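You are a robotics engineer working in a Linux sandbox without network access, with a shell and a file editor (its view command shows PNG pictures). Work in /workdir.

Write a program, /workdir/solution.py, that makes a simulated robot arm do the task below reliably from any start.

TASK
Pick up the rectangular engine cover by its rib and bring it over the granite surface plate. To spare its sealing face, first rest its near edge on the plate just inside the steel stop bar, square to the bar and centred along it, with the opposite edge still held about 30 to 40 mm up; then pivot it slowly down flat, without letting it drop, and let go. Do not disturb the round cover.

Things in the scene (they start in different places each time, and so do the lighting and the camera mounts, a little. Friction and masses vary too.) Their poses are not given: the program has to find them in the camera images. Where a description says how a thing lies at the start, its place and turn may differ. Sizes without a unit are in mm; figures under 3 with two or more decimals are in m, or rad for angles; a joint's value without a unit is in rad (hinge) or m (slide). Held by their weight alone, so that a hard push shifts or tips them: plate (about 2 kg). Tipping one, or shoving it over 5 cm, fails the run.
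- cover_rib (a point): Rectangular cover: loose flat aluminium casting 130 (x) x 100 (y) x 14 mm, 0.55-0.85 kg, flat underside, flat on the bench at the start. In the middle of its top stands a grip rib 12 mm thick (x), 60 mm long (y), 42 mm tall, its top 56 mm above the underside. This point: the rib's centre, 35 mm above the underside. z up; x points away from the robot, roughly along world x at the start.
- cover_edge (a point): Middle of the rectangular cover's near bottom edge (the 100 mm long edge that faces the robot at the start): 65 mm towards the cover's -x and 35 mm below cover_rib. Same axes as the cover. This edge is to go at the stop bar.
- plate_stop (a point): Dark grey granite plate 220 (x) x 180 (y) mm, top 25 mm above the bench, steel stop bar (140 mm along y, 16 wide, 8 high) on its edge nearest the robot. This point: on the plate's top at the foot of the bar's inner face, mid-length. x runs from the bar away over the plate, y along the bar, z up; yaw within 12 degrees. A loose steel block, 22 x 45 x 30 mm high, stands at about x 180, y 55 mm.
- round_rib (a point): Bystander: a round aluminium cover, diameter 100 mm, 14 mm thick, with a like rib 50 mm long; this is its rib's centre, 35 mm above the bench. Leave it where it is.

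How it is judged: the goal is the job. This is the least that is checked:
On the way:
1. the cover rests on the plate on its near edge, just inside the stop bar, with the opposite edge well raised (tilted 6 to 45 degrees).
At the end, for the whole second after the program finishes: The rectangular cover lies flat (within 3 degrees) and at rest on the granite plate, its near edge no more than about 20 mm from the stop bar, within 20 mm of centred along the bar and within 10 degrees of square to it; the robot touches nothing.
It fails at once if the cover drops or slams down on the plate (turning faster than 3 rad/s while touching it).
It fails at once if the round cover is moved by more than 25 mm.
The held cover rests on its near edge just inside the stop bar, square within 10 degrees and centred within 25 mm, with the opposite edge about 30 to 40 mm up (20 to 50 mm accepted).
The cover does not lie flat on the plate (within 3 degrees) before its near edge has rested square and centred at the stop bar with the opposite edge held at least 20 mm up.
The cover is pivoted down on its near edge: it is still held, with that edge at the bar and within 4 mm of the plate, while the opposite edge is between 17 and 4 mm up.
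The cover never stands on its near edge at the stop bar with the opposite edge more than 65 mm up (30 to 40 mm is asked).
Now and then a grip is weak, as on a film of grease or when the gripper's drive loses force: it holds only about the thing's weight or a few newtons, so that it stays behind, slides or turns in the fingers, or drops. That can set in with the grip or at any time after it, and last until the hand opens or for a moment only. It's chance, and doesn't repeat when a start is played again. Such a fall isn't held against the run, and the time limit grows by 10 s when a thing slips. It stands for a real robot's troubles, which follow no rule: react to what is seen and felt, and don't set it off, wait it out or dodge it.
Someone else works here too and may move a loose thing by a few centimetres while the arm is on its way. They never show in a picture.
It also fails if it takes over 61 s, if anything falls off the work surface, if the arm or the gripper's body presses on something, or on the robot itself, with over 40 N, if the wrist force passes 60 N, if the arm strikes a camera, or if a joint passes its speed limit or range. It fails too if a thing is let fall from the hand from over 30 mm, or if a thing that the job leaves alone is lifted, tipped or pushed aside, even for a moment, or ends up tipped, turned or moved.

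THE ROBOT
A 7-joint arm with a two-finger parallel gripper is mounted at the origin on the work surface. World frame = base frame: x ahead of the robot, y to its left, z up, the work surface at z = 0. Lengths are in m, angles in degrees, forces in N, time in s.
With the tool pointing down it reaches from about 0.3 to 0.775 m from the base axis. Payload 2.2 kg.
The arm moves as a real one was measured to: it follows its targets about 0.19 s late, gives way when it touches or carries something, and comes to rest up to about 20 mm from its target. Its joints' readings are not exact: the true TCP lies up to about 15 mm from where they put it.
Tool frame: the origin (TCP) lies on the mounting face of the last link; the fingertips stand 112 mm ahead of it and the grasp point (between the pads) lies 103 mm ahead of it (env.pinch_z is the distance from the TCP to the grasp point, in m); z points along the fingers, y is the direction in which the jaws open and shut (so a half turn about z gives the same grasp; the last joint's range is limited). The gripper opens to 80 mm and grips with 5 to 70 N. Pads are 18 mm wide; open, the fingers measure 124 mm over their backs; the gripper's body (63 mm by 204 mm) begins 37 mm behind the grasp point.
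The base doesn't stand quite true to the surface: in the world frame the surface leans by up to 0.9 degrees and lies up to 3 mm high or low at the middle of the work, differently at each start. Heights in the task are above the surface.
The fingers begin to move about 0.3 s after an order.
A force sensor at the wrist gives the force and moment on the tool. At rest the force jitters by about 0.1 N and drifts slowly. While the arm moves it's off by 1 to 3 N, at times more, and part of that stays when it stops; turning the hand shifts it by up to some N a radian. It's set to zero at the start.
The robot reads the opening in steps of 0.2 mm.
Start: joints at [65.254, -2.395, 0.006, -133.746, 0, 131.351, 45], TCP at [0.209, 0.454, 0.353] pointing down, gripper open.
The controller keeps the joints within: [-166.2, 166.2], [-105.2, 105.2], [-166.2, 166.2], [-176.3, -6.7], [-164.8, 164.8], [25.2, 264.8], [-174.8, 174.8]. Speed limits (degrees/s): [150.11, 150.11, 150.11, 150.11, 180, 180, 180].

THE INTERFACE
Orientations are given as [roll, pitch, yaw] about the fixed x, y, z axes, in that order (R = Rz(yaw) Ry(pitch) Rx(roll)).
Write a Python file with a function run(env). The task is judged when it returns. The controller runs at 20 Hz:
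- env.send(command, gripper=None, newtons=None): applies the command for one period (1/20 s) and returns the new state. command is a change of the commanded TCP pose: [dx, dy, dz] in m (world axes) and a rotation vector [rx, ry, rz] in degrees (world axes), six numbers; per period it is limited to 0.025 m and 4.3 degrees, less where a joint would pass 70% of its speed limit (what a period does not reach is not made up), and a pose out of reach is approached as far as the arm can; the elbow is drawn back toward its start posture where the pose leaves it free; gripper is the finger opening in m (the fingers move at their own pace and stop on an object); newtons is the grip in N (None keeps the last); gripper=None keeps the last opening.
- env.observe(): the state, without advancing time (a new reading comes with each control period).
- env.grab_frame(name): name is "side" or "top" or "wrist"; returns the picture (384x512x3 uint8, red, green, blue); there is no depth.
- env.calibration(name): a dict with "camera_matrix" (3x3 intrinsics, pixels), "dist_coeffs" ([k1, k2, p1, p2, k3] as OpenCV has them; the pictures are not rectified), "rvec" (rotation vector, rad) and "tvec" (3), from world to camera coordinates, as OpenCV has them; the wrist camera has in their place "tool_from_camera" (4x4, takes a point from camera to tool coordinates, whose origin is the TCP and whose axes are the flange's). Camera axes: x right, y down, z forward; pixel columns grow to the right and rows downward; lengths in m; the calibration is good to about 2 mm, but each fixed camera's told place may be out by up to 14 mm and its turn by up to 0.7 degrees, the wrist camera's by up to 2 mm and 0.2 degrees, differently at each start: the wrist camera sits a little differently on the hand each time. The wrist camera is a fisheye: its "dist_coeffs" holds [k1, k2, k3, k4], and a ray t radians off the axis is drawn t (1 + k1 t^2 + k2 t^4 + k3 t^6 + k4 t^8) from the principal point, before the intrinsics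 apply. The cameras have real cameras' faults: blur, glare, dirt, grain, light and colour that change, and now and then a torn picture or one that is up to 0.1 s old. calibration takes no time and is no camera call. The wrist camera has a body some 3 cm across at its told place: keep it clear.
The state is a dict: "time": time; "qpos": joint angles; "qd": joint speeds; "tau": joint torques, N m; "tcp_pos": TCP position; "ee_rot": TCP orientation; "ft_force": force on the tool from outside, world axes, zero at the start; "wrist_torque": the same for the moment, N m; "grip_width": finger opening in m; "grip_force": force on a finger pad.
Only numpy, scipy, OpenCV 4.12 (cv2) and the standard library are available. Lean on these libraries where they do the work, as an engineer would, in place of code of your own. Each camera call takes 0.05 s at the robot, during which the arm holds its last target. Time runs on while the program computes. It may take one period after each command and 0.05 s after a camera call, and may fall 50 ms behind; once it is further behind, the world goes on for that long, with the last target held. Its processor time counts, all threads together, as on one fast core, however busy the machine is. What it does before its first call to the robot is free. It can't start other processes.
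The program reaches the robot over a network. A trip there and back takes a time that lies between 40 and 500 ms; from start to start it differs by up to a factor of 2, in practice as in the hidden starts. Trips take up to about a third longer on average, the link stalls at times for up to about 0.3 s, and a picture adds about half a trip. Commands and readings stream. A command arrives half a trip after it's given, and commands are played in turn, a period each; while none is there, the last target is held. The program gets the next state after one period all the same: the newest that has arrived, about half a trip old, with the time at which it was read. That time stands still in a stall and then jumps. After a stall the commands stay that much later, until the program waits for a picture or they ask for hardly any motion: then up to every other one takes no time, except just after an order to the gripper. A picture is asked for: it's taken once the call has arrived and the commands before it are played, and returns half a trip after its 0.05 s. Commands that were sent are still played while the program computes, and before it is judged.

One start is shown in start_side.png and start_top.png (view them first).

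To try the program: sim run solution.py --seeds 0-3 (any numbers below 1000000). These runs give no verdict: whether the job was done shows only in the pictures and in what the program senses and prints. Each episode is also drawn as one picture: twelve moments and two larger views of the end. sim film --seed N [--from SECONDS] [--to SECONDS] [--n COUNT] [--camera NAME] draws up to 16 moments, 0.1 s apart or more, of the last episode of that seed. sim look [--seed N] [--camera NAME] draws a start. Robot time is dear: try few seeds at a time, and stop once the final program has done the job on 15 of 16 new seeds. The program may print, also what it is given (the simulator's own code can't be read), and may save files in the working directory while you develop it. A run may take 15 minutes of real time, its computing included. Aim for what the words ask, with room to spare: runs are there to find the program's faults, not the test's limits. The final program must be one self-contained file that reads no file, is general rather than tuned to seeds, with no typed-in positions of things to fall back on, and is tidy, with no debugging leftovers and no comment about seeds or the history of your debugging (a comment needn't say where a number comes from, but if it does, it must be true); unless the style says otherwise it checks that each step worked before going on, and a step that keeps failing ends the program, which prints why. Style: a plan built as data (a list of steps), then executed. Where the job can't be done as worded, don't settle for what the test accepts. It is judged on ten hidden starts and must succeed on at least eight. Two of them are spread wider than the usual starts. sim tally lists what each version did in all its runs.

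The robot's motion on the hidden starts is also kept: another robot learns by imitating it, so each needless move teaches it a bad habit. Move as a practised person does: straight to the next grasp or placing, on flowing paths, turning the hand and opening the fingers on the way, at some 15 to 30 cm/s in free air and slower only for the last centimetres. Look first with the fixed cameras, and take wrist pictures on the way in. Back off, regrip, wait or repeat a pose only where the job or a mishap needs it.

View /workdir/start_side.png

View /workdir/start_top.png

```bash
cd /workdir; ls -la; sim --help; sim run --help; sim look --help; sim film --help; nproc; python3 -c "import matplotlib, PIL; print('ok')"
```

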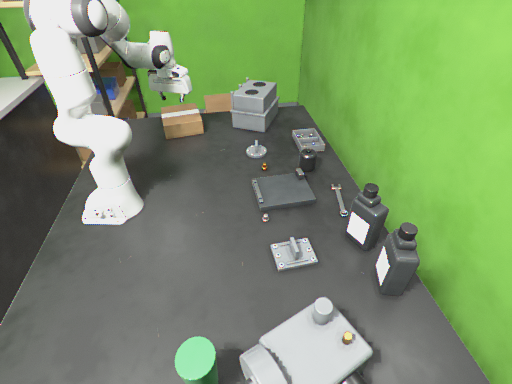

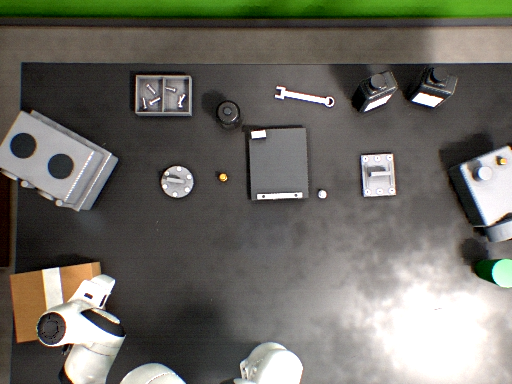

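```text
total 572
drwxr-xr-x  3 agent agent   4096 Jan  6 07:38 .
drwxr-xr-x 23 root  root    4096 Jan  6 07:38 ..
drwxr-xr-x  2 agent agent   4096 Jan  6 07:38 pics
-rw-r--r--  1 agent agent 260742 Jan  1  1970 start_side.png
-rw-r--r--  1 agent agent 309417 Jan  1  1970 start_top.png
usage: sim [-h] {run,look,film,tally} ...

positional arguments:
  {run,look,film,tally}

options:
  -h, --help            show this help message and exit
usage: sim run [-h] [--seeds SEEDS] [--film] program

positional arguments:
  program

options:
  -h, --help     show this help message and exit
  --seeds SEEDS
  --film
usage: sim look [-h] [--seed SEED] [--camera CAMERA]

options:
  -h, --help       show this help message and exit
  --seed SEED
  --camera CAMERA
usage: sim film [-h] [--seed SEED] [--from START] [--to STOP] [--n N]
                [--camera CAMERA]

options:
  -h, --help       show this help message and exit
  --seed SEED
  --from START
  --to STOP
  --n N
  --camera CAMERA
4
Traceback (most recent call last):
  File "<string>", line 1, in <module>
    import matplotlib, PIL; print('ok')
    ^^^^^^^^^^^^^^^^^^^^^^
ModuleNotFoundError: No module named 'matplotlib'
```

```bash
cd /workdir; ls pics; for s in 0 1 2 3; do sim look --seed $s --camera top; done; sim look --seed 0 --camera wrist; sim look --seed 0; ls pics; python3 -c "import cv2, scipy, numpy; print(cv2.__version__, scipy.__version__, numpy.__version__)"; sim tally
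```

```text
picture: /workdir/pics/look_1.png
picture: /workdir/pics/look_2.png
picture: /workdir/pics/look_3.png
picture: /workdir/pics/look_4.png
picture: /workdir/pics/look_5.png
picture: /workdir/pics/look_6.png
look_1.png
look_2.png
look_3.png
look_4.png
look_5.png
look_6.png
4.12.0 1.16.1 2.3.5
no runs yet
```

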